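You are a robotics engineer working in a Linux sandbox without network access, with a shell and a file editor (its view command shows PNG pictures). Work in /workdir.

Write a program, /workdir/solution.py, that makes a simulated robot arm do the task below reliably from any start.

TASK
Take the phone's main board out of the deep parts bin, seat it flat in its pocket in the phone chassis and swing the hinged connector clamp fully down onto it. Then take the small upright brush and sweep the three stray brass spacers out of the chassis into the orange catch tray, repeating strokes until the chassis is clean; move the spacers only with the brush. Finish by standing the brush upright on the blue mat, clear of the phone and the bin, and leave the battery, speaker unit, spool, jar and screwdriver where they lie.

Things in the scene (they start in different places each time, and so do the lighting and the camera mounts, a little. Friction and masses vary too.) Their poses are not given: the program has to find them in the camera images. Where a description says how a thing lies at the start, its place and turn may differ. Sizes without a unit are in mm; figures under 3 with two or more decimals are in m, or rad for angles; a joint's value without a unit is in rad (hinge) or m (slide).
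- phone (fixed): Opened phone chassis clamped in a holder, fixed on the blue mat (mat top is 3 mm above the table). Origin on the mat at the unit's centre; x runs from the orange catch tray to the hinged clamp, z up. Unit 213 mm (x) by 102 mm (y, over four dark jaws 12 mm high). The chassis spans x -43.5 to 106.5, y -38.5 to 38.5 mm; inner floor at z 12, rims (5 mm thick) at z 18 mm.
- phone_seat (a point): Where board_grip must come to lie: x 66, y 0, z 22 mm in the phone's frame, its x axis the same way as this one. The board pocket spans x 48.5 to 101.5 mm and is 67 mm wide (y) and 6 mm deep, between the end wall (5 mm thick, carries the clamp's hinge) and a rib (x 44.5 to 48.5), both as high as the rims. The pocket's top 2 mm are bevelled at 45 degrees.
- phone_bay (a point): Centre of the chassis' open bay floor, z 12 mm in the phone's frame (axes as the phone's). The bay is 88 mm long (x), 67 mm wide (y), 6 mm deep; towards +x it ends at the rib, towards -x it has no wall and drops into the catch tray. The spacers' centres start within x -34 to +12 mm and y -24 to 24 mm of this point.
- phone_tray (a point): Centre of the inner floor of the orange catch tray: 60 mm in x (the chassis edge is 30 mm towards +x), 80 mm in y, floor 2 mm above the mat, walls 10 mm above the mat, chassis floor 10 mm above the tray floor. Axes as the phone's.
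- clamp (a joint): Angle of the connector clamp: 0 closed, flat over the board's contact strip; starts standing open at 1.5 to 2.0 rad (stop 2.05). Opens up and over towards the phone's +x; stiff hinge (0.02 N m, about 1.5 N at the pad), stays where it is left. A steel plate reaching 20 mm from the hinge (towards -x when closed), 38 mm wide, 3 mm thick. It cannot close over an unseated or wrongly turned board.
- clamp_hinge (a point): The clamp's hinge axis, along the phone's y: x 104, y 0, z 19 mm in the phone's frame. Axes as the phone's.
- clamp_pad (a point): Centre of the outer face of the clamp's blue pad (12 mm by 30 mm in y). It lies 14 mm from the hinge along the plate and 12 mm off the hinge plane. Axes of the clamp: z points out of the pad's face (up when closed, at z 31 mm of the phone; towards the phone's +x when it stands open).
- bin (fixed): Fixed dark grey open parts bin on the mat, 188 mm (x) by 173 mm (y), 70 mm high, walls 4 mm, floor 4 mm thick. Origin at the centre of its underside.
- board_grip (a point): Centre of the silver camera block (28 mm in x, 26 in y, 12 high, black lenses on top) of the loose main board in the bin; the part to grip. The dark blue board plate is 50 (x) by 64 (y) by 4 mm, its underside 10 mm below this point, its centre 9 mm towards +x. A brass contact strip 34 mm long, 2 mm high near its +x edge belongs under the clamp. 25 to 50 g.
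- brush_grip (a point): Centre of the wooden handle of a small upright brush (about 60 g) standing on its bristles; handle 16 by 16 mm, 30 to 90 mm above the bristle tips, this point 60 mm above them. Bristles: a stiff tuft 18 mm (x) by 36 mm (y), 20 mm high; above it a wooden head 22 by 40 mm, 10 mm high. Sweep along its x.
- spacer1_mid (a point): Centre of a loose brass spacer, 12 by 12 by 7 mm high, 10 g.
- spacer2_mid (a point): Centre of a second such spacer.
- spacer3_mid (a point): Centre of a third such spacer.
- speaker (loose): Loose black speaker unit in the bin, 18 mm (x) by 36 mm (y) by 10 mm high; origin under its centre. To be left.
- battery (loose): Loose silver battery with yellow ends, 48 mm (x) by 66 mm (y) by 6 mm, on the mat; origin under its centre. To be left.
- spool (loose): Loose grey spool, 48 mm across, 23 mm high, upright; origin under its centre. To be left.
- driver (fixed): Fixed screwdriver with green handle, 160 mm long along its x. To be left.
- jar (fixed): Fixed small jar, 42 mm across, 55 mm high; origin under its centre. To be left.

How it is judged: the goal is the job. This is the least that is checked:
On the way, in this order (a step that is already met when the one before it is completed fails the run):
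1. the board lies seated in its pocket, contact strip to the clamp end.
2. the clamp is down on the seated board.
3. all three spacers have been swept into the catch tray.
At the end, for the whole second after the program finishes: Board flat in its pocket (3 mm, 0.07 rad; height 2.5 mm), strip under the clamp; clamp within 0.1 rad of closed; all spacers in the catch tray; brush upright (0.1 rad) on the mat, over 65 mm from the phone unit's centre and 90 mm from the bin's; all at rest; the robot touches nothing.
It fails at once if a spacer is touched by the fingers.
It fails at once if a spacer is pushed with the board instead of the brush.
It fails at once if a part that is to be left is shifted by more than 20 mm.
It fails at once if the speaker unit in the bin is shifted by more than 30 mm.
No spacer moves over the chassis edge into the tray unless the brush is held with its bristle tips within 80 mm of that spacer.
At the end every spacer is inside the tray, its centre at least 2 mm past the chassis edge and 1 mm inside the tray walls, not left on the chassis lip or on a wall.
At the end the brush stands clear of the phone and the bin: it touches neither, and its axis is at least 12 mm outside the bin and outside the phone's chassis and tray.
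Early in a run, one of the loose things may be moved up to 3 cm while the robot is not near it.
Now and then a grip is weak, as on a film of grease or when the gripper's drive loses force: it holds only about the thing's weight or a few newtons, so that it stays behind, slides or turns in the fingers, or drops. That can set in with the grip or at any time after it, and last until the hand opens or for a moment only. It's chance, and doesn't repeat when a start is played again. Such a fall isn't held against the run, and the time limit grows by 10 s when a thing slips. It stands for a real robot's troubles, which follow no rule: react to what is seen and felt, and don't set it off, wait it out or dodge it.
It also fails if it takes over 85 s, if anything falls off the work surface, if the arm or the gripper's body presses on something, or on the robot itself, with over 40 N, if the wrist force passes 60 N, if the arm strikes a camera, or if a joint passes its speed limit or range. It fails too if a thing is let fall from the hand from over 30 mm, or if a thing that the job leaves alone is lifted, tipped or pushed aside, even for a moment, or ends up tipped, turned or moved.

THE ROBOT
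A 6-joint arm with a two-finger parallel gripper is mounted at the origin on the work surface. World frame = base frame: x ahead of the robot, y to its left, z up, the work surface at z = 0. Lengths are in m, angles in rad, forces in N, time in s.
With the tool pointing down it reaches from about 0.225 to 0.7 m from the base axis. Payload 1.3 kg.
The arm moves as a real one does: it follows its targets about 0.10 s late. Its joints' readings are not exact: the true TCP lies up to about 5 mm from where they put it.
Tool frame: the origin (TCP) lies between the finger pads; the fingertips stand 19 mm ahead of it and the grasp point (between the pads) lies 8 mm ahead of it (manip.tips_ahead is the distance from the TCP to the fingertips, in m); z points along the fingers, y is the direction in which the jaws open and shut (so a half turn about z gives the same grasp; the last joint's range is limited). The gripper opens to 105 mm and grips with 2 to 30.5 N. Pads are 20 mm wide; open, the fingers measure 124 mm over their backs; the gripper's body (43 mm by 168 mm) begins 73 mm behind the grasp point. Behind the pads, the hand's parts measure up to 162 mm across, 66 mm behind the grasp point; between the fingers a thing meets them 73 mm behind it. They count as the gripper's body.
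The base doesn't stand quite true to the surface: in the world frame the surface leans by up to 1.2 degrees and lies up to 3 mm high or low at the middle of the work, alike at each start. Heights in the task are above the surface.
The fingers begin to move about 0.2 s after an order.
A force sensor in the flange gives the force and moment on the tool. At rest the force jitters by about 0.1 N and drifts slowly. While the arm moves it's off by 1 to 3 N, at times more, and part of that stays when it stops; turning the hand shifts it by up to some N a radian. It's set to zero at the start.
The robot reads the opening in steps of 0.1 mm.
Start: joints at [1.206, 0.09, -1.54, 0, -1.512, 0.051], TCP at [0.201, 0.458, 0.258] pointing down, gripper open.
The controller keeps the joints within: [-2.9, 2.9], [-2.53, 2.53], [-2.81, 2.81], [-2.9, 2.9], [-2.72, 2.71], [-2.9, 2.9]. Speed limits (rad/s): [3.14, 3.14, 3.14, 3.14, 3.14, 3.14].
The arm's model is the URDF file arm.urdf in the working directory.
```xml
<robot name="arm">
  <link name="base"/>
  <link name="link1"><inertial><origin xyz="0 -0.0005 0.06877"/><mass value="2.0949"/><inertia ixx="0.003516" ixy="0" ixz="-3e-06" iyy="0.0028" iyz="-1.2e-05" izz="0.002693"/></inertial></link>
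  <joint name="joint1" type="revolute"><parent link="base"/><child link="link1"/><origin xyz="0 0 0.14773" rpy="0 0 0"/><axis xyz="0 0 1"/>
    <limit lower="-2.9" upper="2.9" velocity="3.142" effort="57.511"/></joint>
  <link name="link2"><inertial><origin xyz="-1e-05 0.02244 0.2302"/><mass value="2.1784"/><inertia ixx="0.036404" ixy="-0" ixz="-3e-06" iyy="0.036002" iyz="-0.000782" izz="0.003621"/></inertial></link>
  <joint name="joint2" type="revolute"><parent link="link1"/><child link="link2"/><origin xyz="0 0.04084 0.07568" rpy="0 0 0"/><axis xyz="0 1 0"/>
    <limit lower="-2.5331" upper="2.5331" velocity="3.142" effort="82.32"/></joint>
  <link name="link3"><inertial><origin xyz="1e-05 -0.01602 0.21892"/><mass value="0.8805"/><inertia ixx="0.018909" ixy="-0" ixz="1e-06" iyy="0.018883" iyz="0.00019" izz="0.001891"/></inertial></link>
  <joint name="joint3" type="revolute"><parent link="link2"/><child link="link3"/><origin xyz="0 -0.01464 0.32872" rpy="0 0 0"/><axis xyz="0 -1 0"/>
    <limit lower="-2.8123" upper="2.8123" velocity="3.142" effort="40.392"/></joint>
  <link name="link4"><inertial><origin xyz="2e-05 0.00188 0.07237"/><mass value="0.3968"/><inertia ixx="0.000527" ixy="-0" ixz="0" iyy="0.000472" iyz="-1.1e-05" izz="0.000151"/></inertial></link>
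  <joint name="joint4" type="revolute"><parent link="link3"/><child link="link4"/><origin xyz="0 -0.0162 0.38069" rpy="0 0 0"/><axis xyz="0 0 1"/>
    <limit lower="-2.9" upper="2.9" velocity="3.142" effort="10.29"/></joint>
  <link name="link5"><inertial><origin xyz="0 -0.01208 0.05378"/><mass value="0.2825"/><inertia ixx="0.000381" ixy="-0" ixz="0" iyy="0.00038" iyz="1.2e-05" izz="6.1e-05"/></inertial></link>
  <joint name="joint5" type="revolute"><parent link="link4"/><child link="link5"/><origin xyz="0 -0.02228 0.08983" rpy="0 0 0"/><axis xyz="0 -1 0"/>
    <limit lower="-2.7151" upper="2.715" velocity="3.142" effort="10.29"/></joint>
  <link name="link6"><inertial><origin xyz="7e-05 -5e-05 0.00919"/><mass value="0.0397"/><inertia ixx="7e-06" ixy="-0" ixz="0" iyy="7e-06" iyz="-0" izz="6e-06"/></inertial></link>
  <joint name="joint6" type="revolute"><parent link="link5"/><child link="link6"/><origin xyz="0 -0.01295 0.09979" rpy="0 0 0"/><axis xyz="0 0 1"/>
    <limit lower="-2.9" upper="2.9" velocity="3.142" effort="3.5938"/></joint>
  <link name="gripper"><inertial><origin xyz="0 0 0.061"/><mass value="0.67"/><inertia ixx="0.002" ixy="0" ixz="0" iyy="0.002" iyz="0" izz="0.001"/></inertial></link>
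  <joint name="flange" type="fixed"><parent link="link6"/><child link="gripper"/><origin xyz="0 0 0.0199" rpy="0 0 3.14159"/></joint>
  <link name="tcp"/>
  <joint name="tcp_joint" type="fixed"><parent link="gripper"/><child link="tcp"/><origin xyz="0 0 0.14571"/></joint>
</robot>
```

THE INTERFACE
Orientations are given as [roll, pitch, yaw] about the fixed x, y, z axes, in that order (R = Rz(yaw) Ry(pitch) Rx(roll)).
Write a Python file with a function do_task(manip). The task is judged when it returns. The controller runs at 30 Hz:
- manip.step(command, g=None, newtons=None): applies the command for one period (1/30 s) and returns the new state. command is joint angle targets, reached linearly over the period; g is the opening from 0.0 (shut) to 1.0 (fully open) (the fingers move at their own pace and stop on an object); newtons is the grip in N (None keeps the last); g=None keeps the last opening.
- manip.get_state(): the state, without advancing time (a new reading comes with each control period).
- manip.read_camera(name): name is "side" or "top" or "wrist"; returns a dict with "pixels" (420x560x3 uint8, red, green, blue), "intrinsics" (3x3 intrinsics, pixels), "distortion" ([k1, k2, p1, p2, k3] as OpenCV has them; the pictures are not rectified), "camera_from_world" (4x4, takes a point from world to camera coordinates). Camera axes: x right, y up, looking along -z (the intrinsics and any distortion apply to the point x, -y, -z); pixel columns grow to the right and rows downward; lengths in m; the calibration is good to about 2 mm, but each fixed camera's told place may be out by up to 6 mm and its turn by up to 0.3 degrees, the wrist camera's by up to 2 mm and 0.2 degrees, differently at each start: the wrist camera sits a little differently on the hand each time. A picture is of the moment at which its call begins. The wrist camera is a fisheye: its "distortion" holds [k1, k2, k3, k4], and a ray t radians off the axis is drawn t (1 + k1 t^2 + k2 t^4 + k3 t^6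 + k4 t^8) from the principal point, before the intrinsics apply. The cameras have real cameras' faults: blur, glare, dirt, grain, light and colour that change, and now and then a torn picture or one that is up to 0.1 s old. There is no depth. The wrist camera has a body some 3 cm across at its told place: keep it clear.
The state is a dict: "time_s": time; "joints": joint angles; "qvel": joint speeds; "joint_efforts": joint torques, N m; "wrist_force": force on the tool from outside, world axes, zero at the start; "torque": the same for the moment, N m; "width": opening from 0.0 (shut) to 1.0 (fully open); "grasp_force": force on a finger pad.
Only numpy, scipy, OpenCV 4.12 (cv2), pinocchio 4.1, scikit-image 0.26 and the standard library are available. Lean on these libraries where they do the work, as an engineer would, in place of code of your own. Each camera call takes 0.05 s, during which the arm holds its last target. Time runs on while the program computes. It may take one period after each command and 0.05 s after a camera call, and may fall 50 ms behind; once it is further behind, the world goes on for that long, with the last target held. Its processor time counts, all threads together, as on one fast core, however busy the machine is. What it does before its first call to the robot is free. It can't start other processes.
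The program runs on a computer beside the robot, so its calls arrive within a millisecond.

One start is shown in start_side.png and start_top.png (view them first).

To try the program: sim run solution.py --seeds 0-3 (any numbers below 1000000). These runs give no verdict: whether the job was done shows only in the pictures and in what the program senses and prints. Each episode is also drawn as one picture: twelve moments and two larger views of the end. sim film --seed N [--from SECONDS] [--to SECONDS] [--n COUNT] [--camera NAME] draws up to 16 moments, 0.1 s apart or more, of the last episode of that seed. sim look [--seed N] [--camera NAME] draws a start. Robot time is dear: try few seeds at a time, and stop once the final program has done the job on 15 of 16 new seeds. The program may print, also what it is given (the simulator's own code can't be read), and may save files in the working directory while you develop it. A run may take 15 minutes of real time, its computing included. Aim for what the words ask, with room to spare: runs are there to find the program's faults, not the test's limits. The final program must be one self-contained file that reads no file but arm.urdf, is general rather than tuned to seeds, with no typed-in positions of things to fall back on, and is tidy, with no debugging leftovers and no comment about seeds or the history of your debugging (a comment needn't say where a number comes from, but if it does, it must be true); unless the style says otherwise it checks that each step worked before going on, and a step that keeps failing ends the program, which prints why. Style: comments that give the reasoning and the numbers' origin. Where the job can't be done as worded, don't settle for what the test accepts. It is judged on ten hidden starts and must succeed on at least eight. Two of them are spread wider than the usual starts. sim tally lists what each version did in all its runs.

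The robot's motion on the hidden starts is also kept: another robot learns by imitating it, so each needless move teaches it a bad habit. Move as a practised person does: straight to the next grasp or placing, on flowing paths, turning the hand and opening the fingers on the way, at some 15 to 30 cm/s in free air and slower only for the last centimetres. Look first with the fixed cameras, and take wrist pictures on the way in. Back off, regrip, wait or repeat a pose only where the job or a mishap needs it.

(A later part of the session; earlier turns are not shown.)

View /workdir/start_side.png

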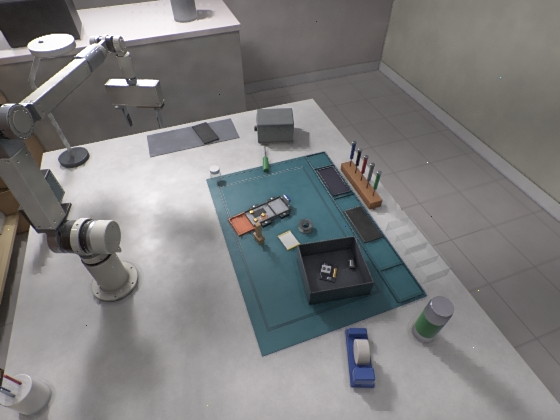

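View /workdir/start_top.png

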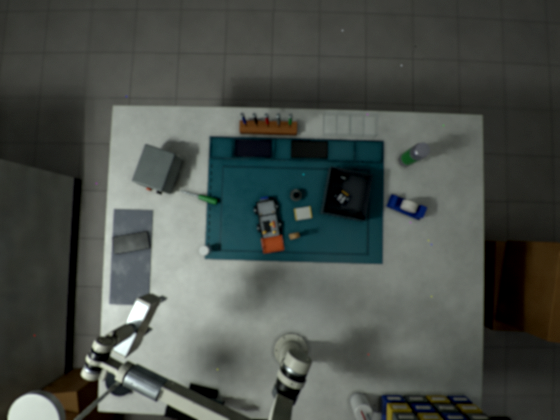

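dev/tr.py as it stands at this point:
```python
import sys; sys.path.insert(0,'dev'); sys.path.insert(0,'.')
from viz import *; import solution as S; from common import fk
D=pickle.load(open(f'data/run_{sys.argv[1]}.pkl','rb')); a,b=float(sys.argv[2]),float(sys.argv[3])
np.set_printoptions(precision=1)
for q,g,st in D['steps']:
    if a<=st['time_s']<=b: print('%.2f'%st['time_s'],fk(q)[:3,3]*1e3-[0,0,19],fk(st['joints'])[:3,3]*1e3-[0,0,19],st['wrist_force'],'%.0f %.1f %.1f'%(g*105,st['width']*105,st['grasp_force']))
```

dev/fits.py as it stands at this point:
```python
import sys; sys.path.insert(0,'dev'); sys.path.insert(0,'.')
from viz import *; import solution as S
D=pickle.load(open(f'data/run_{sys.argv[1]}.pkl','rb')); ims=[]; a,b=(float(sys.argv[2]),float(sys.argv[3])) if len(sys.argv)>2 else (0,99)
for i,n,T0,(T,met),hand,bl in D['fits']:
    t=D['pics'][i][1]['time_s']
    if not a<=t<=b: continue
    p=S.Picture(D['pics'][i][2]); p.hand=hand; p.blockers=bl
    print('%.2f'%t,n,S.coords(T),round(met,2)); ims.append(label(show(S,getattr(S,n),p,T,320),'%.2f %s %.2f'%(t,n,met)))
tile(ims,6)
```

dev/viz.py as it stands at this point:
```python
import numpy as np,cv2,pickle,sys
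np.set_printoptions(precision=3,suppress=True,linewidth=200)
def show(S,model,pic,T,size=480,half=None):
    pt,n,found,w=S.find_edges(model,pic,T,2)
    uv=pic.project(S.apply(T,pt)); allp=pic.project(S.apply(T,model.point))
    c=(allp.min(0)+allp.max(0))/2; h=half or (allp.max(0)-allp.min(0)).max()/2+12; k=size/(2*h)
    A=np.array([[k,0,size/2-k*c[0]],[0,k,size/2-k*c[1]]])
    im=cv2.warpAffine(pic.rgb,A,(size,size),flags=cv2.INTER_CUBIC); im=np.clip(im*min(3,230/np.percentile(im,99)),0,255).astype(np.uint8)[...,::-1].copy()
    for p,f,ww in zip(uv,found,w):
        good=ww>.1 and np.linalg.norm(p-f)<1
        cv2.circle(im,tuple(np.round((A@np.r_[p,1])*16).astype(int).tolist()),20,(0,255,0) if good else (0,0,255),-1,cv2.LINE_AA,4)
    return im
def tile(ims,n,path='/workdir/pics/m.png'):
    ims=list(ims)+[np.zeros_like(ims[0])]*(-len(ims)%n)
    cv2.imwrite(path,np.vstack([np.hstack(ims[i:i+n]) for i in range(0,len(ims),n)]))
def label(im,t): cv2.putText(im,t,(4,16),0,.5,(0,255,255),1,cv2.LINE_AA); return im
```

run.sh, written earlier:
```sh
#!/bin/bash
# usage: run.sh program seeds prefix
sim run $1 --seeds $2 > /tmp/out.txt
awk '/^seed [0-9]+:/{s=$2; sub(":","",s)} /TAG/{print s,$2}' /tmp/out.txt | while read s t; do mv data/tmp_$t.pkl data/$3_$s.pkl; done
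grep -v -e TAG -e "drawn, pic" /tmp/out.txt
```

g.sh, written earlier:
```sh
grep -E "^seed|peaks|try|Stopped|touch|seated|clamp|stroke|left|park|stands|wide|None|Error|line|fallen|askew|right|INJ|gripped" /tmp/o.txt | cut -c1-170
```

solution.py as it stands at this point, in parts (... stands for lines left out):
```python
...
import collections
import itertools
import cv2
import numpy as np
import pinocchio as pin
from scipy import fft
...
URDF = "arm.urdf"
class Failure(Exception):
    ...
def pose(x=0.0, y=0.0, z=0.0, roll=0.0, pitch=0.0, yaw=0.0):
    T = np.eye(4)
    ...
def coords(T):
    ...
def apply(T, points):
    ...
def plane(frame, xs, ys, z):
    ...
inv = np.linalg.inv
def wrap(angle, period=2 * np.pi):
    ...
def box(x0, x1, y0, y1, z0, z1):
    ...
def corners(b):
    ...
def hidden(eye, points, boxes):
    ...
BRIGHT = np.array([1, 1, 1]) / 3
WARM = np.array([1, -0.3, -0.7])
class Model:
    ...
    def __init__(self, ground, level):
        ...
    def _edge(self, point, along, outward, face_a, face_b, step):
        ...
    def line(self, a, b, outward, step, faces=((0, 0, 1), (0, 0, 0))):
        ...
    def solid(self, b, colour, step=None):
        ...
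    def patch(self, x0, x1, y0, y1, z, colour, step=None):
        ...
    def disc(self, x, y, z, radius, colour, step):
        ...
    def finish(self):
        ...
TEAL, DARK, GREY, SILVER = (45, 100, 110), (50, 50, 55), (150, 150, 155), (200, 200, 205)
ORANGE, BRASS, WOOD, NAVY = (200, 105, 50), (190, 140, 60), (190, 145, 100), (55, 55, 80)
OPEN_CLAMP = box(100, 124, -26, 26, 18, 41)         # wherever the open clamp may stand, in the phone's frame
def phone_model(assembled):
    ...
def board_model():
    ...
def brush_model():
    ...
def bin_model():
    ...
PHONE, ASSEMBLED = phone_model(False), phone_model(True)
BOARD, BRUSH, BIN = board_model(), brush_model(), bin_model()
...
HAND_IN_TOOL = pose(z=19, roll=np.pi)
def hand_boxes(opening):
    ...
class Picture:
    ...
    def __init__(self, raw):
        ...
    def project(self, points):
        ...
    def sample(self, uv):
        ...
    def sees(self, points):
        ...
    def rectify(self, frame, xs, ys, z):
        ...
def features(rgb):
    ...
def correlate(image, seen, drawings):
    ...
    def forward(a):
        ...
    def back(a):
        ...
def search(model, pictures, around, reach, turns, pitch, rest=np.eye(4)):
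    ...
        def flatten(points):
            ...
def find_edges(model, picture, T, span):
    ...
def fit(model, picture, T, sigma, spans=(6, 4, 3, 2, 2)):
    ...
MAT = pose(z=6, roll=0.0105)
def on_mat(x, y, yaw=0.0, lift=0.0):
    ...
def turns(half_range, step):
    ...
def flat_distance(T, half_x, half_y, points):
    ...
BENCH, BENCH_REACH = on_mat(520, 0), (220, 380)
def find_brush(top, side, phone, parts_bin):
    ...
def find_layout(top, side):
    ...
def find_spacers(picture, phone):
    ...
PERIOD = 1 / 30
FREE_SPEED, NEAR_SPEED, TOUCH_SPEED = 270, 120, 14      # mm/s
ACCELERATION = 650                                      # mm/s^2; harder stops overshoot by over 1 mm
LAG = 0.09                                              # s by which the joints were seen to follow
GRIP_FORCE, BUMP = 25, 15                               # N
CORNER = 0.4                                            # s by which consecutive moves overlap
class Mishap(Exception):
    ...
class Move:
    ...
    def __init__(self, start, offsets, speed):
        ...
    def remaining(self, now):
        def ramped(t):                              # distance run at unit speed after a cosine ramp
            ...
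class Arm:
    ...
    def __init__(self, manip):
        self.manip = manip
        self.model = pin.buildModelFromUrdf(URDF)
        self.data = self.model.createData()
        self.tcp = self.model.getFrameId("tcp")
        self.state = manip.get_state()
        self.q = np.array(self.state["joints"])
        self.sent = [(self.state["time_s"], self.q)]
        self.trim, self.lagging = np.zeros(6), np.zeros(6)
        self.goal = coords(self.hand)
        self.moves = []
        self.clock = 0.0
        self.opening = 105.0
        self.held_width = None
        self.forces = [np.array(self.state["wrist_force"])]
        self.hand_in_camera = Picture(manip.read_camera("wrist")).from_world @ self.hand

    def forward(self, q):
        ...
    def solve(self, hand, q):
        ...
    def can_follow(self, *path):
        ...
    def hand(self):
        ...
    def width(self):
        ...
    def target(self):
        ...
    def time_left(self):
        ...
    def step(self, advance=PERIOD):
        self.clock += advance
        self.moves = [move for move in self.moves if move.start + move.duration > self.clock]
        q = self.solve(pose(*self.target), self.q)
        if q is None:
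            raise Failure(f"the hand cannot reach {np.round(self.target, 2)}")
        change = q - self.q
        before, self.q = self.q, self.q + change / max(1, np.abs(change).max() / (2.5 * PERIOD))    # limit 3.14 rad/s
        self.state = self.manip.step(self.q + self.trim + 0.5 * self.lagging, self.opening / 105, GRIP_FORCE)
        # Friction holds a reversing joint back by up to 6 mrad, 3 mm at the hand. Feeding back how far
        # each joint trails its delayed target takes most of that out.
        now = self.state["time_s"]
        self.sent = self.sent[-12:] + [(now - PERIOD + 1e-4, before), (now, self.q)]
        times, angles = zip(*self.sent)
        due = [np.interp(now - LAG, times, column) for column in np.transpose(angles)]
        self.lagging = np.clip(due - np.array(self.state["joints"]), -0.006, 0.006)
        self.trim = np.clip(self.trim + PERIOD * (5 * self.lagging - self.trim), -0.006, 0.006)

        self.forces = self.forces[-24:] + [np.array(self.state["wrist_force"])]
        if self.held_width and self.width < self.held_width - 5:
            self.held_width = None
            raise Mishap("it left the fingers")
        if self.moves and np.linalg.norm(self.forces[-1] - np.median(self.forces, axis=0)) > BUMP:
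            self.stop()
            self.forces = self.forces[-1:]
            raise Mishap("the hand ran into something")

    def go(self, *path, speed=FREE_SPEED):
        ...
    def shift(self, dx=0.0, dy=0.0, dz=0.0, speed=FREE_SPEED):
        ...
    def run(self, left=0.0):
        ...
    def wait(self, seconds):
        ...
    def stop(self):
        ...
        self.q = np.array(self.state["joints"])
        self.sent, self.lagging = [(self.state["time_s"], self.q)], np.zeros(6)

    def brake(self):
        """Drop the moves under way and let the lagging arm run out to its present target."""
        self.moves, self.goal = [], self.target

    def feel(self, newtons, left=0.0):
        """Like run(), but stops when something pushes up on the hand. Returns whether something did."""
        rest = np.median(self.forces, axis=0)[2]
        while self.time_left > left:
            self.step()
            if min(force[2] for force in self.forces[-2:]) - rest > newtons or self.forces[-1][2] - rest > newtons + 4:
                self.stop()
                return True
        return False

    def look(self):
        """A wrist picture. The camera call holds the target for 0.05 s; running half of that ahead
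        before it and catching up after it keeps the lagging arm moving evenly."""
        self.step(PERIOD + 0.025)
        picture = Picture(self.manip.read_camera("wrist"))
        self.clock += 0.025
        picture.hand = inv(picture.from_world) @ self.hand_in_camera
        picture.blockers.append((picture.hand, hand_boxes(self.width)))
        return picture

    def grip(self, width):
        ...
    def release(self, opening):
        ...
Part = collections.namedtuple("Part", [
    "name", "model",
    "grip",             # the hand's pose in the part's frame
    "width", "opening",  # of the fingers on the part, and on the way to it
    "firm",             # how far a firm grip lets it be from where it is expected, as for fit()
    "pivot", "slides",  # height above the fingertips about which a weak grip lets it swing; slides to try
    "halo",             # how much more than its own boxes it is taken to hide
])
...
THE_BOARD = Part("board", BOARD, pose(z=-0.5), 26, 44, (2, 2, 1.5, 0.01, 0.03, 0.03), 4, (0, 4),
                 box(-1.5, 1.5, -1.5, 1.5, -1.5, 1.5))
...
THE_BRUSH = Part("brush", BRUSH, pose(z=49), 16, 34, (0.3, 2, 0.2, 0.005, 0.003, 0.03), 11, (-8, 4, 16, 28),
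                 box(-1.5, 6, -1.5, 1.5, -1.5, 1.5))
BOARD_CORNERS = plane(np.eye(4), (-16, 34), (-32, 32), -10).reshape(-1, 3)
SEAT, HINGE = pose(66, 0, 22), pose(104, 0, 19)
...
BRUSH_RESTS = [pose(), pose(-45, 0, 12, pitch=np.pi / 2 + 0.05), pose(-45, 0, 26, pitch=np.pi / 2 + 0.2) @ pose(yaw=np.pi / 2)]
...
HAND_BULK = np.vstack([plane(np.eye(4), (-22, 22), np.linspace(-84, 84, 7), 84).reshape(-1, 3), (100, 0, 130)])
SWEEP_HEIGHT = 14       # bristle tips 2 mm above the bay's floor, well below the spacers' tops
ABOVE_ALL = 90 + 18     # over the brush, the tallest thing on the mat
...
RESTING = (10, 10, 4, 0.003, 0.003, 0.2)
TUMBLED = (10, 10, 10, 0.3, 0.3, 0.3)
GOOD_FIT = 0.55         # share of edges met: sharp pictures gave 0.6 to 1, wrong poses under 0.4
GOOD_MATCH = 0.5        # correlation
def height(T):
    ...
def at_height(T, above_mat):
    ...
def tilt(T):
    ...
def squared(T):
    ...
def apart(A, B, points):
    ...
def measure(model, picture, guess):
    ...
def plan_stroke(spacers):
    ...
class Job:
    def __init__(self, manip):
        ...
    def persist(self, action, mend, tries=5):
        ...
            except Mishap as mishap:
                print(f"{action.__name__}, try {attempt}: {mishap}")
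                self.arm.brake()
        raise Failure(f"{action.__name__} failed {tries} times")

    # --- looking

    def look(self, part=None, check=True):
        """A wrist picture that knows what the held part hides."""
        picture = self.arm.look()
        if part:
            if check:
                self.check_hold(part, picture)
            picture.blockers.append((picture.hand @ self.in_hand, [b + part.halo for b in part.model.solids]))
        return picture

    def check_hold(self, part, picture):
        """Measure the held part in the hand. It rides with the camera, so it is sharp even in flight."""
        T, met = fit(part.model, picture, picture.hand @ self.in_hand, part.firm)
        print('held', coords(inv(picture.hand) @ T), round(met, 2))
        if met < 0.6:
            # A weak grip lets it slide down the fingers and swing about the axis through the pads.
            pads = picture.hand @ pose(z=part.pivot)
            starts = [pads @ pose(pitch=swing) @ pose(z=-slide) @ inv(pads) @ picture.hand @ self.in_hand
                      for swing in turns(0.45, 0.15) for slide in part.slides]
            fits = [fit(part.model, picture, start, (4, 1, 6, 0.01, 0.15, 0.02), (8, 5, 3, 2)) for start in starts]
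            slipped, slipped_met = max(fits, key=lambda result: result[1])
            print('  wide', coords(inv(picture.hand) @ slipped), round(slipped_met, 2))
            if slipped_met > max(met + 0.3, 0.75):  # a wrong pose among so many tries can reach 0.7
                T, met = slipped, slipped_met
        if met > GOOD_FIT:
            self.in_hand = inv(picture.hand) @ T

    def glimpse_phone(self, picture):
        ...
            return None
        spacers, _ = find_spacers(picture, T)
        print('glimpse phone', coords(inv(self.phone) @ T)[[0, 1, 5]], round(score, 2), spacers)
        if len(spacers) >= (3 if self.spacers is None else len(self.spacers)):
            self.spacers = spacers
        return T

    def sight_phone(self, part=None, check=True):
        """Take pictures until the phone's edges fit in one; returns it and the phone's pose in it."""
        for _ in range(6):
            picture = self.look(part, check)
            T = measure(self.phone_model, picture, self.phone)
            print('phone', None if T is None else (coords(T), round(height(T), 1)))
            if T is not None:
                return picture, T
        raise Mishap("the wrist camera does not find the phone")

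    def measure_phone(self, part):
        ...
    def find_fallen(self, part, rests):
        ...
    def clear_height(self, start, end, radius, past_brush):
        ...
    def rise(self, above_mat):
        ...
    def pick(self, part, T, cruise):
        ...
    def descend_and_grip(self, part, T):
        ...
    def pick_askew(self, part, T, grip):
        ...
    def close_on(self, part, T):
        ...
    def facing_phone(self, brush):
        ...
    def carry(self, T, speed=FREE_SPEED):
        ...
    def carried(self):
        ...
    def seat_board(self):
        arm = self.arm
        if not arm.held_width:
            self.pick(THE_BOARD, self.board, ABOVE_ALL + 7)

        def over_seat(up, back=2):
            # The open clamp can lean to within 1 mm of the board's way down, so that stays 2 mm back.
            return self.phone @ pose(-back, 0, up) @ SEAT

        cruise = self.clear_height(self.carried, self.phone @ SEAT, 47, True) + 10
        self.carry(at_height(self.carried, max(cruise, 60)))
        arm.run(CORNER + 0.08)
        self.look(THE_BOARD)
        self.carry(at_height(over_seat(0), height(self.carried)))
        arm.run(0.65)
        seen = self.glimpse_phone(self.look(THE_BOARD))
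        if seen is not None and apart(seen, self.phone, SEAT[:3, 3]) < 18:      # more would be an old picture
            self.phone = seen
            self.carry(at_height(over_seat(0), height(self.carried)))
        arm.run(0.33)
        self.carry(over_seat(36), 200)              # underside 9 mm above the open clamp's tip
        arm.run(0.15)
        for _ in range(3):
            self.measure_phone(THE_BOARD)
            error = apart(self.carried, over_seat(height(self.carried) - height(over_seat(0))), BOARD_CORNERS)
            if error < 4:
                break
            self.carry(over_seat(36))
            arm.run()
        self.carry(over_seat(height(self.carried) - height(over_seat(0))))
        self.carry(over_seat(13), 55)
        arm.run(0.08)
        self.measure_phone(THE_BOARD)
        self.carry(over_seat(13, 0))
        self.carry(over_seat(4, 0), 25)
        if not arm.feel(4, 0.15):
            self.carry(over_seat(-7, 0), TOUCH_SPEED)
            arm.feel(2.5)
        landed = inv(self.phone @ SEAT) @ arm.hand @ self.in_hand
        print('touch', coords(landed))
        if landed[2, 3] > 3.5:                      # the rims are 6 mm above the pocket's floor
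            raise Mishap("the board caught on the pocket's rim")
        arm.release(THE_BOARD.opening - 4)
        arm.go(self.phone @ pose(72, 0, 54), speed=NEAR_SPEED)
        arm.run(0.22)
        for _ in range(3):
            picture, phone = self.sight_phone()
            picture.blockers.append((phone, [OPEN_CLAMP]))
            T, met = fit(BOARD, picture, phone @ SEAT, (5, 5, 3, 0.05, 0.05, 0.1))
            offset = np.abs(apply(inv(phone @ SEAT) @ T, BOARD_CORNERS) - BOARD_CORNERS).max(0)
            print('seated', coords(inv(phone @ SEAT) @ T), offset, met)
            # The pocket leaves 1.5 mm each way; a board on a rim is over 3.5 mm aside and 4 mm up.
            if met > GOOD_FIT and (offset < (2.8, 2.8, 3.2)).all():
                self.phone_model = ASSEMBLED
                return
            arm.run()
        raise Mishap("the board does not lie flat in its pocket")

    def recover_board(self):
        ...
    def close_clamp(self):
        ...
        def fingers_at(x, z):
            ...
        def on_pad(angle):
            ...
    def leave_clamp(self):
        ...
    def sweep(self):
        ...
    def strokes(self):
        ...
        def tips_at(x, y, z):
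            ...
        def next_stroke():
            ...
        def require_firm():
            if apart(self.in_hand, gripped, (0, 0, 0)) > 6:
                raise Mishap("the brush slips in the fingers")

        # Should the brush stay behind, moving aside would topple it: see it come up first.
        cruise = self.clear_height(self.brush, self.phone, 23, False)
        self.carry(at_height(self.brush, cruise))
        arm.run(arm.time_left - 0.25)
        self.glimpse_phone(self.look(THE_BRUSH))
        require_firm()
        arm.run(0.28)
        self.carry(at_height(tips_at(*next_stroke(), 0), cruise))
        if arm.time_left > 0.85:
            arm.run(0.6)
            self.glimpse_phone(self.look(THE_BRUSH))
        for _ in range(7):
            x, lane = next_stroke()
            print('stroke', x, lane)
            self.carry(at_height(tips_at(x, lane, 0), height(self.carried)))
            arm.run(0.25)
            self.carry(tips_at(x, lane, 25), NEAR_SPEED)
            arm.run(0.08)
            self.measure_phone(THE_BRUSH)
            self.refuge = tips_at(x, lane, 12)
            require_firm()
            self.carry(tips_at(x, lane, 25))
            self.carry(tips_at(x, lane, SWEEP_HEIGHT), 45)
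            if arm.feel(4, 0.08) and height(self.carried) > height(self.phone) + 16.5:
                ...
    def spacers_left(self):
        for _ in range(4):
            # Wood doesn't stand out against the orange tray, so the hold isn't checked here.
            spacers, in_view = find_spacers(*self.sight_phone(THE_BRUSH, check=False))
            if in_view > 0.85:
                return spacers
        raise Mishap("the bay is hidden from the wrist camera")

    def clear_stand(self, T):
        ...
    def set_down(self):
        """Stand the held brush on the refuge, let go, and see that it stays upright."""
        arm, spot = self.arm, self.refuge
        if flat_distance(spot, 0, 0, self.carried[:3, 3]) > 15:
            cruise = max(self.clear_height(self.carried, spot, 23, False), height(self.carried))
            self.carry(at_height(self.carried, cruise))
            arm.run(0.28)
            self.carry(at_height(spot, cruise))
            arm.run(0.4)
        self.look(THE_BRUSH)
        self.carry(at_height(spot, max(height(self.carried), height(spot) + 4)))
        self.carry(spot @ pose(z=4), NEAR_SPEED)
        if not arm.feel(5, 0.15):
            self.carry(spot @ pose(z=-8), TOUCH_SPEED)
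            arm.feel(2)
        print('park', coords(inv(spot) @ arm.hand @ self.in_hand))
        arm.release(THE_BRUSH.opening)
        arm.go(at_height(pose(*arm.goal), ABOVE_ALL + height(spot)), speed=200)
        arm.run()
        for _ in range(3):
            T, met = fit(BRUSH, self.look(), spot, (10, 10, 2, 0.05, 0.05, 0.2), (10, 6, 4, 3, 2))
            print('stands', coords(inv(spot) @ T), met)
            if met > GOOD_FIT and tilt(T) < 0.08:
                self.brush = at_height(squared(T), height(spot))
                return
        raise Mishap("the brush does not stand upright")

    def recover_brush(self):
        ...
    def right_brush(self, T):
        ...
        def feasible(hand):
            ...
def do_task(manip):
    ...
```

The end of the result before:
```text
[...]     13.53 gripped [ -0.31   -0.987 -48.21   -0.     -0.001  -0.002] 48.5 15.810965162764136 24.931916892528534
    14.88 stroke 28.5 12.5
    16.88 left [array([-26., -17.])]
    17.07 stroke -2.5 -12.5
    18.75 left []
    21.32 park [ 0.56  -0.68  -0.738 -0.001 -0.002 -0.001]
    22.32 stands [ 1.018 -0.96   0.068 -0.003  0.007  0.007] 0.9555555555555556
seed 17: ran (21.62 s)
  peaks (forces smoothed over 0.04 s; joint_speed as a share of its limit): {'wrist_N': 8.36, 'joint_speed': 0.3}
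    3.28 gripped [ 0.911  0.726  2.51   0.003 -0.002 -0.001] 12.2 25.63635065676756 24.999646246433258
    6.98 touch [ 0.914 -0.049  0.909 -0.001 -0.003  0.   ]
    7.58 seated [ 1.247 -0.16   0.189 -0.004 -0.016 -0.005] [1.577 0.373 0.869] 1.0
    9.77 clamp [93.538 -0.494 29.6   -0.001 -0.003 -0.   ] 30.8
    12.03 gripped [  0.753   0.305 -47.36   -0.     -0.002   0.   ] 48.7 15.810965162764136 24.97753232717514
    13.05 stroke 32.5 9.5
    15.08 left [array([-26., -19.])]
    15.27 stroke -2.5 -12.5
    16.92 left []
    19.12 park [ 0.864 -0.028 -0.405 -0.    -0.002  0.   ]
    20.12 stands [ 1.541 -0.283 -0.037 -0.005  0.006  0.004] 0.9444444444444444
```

```bash
cd /workdir; python3 dev/tr.py 12 16.2 18.3| awk 'NR%2'; grep -E "held|^seed" /tmp/o.txt | grep -E "\-4[0-9]\.|seed" | awk '{printf "%s:%s  ", $1,$NF} END{print ""}'; python3 dev/fits.py 14 13.2 14.1 >/dev/null; python3 - <<'E'
import sys; sys.path.insert(0,'dev'); sys.path.insert(0,'.')
from viz import *; import solution as S
ims=[]
for s in range(0,18):
  D=pickle.load(open(f'data/run_{s}.pkl','rb')); seen=set()
  for i,n,T0,(T,met),hand,bl in D['fits']:
    if n=='BRUSH' and i not in seen and D['pics'][i][1]['grasp_force']>3:
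      seen.add(i)
      if met<.72 and s>3:
        p=S.Picture(D['pics'][i][2]); p.hand=hand; p.blockers=bl[:1]; ims.append(label(show(S,S.BRUSH,p,T,320),'%d %.2f %.2f'%(s,D['pics'][i][1]['time_s'],met)))
tile(ims,6)
E
```

View /workdir/pics/m.png

```text
16.22 [473.7 255.3  71.9] [475.2 255.   71.9] [0.4 2.8 0.3] 0 15.8 25.0
16.33 [474.1 255.1  72.4] [473.5 255.3  71.8] [ 1.   2.5 -0.3] 0 15.8 25.0
16.40 [474.2 255.   76.4] [473.5 255.3  71.8] [ 1.   2.5 -0.4] 0 15.8 25.0
16.47 [474.6 255.   84.8] [472.1 254.5  72.7] [ 0.8  2.5 -1.8] 0 15.8 25.0
16.53 [476.7 254.7  95.1] [471.6 254.2  78.2] [-0.2  3.5 -2. ] 0 15.8 25.0
16.60 [479.6 251.8 101.2] [473.7 255.   88.4] [-0.2  3.8 -0.1] 0 15.8 25.0
16.67 [483.7 245.2 101.3] [477.6 254.1  98.1] [ 0.6  3.6 -0.2] 0 15.8 25.0
16.73 [490.4 236.   99.1] [482.2 249.5 102.8] [ 0.3  2.9 -0.6] 0 15.8 25.0
16.80 [500.3 225.   96.7] [488.3 241.7 104.4] [-1.2  2.7 -0.5] 0 15.8 25.0
16.87 [511.9 213.1  95.8] [496.8 231.5 103. ] [-0.5  3.5  1.5] 0 15.8 25.0
16.93 [523.5 201.   95.2] [507.4 219.8 101.4] [ 0.   2.6 -1. ] 0 15.8 25.0
17.00 [534.8 189.1  95. ] [519.  207.7 100.4] [ 0.1  2.1 -1.4] 0 15.8 25.0
17.07 [545.9 177.4  95.1] [530.5 195.6 100.1] [-0.6  0.9  0.1] 0 15.8 25.0
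17.13 [557.  165.7  94.9] [541.8 183.7 100.1] [-0.7  2.1 -1.6] 0 15.8 25.0
17.20 [568.2 153.8  94.6] [553.  171.9 100.2] [-0.8  4.1 -0.3] 0 15.8 25.0
17.27 [579.4 141.9  94.4] [564.2 160.1 100.1] [ 0.   1.9 -1.7] 0 15.8 25.0
17.33 [590.7 130.1  94.3] [575.5 148.2  99.9] [-0.2  3.5 -0.5] 0 15.8 25.0
17.40 [601.9 118.2  94.1] [586.7 136.4  99.8] [-2.2  2.8 -0.3] 0 15.8 25.0
17.47 [613.1 106.4  94. ] [598.  124.5  99.8] [-1.8  2.1 -0.2] 0 15.8 25.0
17.53 [627.6  91.   93.7] [609.2 112.7  99.7] [-1.6  2.5 -0.2] 0 15.8 25.0
17.65 [639.2  77.8  93.5] [627.7  93.   99.4] [-2.4  2.6 -1.1] 0 15.8 25.0
17.72 [642.1  75.9  88.6] [636.2  83.7  99.1] [-0.7 -0.8 -0.2] 0 15.8 25.0
17.78 [644.7  72.9  80.6] [642.3  77.6  96.5] [-1.9  0.9  0.2] 0 15.8 25.0
17.85 [645.2  72.5  72.3] [645.2  74.4  90.1] [-2.1  0.3 -0.9] 0 15.8 25.0
17.92 [645.   72.7  64.1] [647.   73.3  81.7] [-0.8  1.6  1.8] 0 15.8 25.0
17.98 [643.9  72.7  57. ] [647.4  73.3  72.9] [0.4 1.1 1.6] 0 15.8 25.0
18.05 [646.9  72.6  72.2] [645.2  73.   64.8] [-2.   1.8 -2.9] 34 15.8 25.0
18.12 [647.8  72.8  75.5] [644.7  72.9  66. ] [-1.   0.7 -1. ] 34 15.8 25.0
18.18 [649.  73.  77.] [645.7  73.1  69. ] [-0.5  1.3 -1.2] 34 15.8 25.0
18.25 [648.6  73.   76.2] [647.3  73.3  72.4] [-0.3  1.7  0.8] 34 23.6 0.0
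seed:s)  13.43:0.92  14.18:0.9  14.80:0.76  17.53:0.92  seed:s)  13.92:0.92  15.00:0.92  15.62:0.8  17.82:0.92  20.25:0.88  seed:computed)  13.30:0.88  14.02:0.56  14.80:0.8  17.03:0.8  19.10:0.84  seed:s)  13.15:0.87  14.13:0.78  14.72:0.82  16.92:0.91  19.15:0.79  seed:s)  13.83:0.94  14.88:0.9  15.50:0.88  17.70:0.77  20.30:0.9  seed:s)  12.33:0.88  13.05:0.88  13.67:0.73  15.87:0.73  18.13:0.94
```

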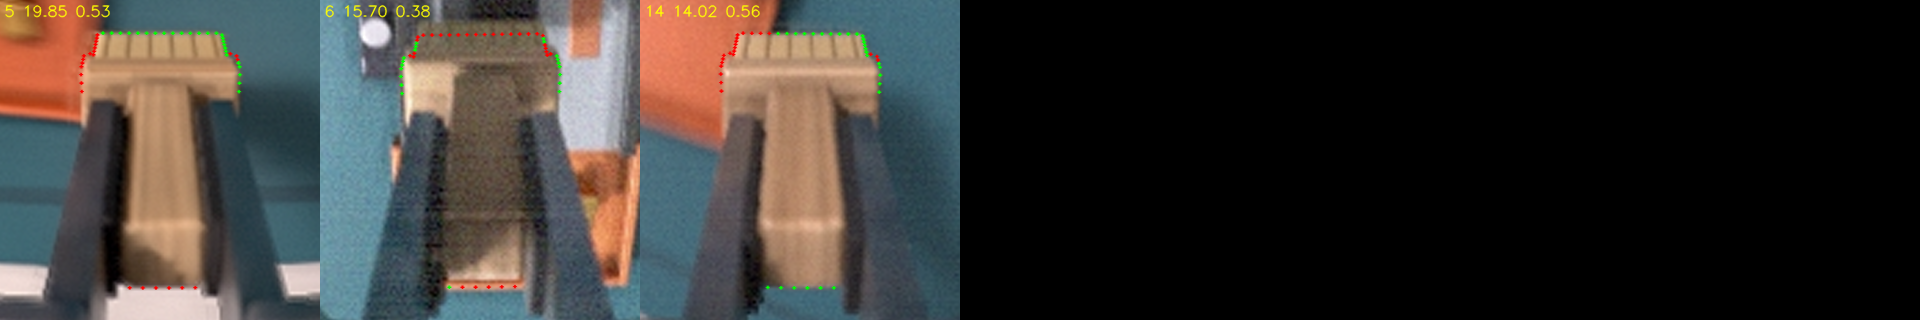

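```bash
cd /workdir; python3 - <<'E'
s=open('solution.py').read()
def rep(a,b):
    global s
    assert s.count(a)==1,(s.count(a),a)
    s=s.replace(a,b)
def between(a,b,new):
    global s
    i=s.index(a); j=s.index(b,i) if b else len(s); s=s[:i]+new+s[j:]
between("    def feel(self","    def look(self):",'''    def feel(self, newtons, left=0.0):
        """Like run(), but stops when something pushes up on the hand. Returns whether something did."""
        rest = np.median(self.forces, axis=0)[2]
        while self.time_left > left:
            self.step()
            # Braking from more than a creep shows as up to 3 N on the sensor.
            limit = rest + newtons + (3 if max(self.speeds) > 2.5 * TOUCH_SPEED else 0)
            if min(force[2] for force in self.forces[-2:]) > limit or self.forces[-1][2] > limit + 4:
                self.stop()
                return True
        return False

''')
rep("        self.state = self.manip.step(","        was, then = self.hand[:3, 3], self.state[\"time_s\"]\n        self.state = self.manip.step(")
rep("        self.forces = self.forces[-24:] +","        self.speeds = self.speeds[-3:] + [np.linalg.norm(self.hand[:3, 3] - was) / (now - then)]\n        self.forces = self.forces[-24:] +")
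rep("        self.hand_in_camera = Picture","        self.speeds = [0.0]\n        self.hand_in_camera = Picture")
rep("    def look(self, part=None, check=True):","    def look(self, part=None):")
rep("            if check:\n                self.check_hold(part, picture)","            self.check_hold(part, picture)")
rep("def sight_phone(self, part=None, check=True):","def sight_phone(self, part=None):")
rep("self.look(part, check)","self.look(part)")
rep("            # Wood doesn't stand out against the orange tray, so the hold isn't checked here.\n","")
rep("self.sight_phone(THE_BRUSH, check=False)","self.sight_phone(THE_BRUSH)")
rep('''        T, met = fit(part.model, picture, picture.hand @ self.in_hand, part.firm)
''','''        expected = picture.hand @ self.in_hand
        eye, centre = apply(inv(self.phone), [picture.eye, expected[:3, 3]])
        if part is THE_BRUSH and hidden(eye, np.array([eye + 2 * (centre - eye)]), [box(-115, -35, -65, 65, 0, 10)]):
            return                                  # wood doesn't stand out against the orange tray
        T, met = fit(part.model, picture, expected, part.firm)
''')
rep("inv(pads) @ picture.hand @ self.in_hand","inv(pads) @ expected")
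rep('''        self.carry(over_seat(13, 0))
        self.carry(over_seat(4, 0), 25)
        if not arm.feel(4, 0.15):
            self.carry(over_seat(-7, 0), TOUCH_SPEED)
''','''        self.carry(over_seat(13, 0.6))              # joint friction carries it 0.6 mm outwards at the end
        self.carry(over_seat(4, 0.6), 25)
        if not arm.feel(3, 0.15):
            self.carry(over_seat(-7, 0.6), TOUCH_SPEED)
''')
rep("if arm.feel(4, 0.08) and","if arm.feel(2.5, 0.08) and")
rep("        if not arm.feel(5, 0.15):","        if not arm.feel(2.5, 0.15):")
open('solution.py','w').write(s)
E
inj(){ echo "{\"width\":$1,\"delay\":$2,\"dur\":$3,\"gap\":$4}" > dev/inj.json; dev/run.sh dev/inj.py $5 run > /tmp/o.txt; sh dev/g.sh; }
inj 26 1.0 0.3 4 18-18; inj 16 0.8 0.3 4 19-20
```

```text
seed 18: ran (10.52 s)
  peaks (forces smoothed over 0.04 s; joint_speed as a share of its limit): {'wrist_N': 1.63, 'joint_speed': 0.28}
    4.22 gripped [ 0.811 -1.24   2.965 -0.004 -0.003  0.   ] 12.5 25.749286122215874 24.96493309736252
    5.17 INJECT
    5.77 seat_board, try 1: it left the fingers
    6.87 fallen [425.759  20.479  22.598   0.065   0.178   2.191] 0.2827586206896552
    6.95 fallen [424.963  22.128  21.982  -0.247   0.25    1.991] 0.29457364341085274
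    7.80 fallen [429.316  19.159  19.266  -0.072  -0.381   2.167] 0.23255813953488372
    7.88 fallen [426.538  21.203  26.595   0.228   0.211   2.206] 0.2619047619047619
    8.93 fallen [434.225  27.985  33.605   0.539   0.354   2.627] 0.4766355140186916
    9.02 fallen [430.108  19.108  42.881   0.174   0.48    2.262] 0.48514851485148514
    9.02 Stopped: the board fell and is not to be seen lying in a way that can be gripped
seed 19: ran (17.34 s, 0.24 s of it while the program computed)
  peaks (forces smoothed over 0.04 s; joint_speed as a share of its limit): {'wrist_N': 6.64, 'joint_speed': 0.38}
    4.22 gripped [ 0.777 -0.393  2.505 -0.    -0.003 -0.   ] 12.0 25.749286122215874 24.90419626235962
    7.78 touch [-0.241  0.066  1.204  0.    -0.001  0.   ]
    8.38 seated [ 0.136  0.266  1.015 -0.    -0.01  -0.003] [0.33  0.313 1.346] 0.9444444444444444
    10.53 clamp [94.762  0.109 30.868  0.002 -0.005 -0.001] 29.7
    13.03 gripped [  0.003   1.622 -47.38    0.003  -0.002   0.001] 46.2 15.810965162764136 24.97513085603714
    13.78 INJECT
    14.05   wide [  2.012   1.101 -63.876  -0.007  -0.091  -0.009] 0.91
    14.05 stroke 30.5 -7.0
    14.60 sweep, try 1: it left the fingers
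    15.77 fallen [515.973  93.726  32.437   2.185   0.3    -1.596] 0.6756756756756757
    15.77 Stopped: the brush has toppled where the hand cannot right it
seed 20: ran (19.22 s, 0.47 s of it while the program computed)
  peaks (forces smoothed over 0.04 s; joint_speed as a share of its limit): {'wrist_N': 9.35, 'joint_speed': 0.28}
    4.18 gripped [ 1.262 -0.441  2.457 -0.001 -0.004 -0.   ] 12.8 25.749286122215874 24.98430758714676
    7.68 touch [ 0.526  0.463  0.797  0.001 -0.003  0.001]
    8.32 seated [ 0.898  0.428  0.555 -0.01  -0.016  0.001] [1.105 0.382 1.42 ] 0.9292929292929293
    10.50 clamp [94.161  0.245 29.799  0.001 -0.005 -0.001] 30.0
    12.60 gripped [  0.237   0.382 -46.823   0.001  -0.002   0.001] 47.2 15.810965162764136 24.988284409046173
    13.35 INJECT
    13.58 stroke 31.5 -8.5
    13.97 sweep, try 1: it left the fingers
    15.10 fallen [452.131 126.361   6.187  -0.101  -0.494   3.134] 0.37037037037037035
    15.27 fallen [452.69  126.278   5.323  -0.097  -0.453   3.139] 0.4421052631578947
    16.18 fallen [460.003 127.629  11.802   0.149  -0.099  -3.1  ] 0.5873015873015873
    16.37 fallen [460.018 127.686  11.628   0.149  -0.097  -3.102] 0.578125
    17.49 fallen [457.104 127.895  16.479  -0.36   -0.415  -3.072] 0.4675324675324675
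    17.64 fallen [453.138 124.093   5.988  -0.162  -0.412  -3.107] 0.5384615384615384
    17.64 Stopped: the brush fell and is not to be seen lying in a way that can be gripped
```

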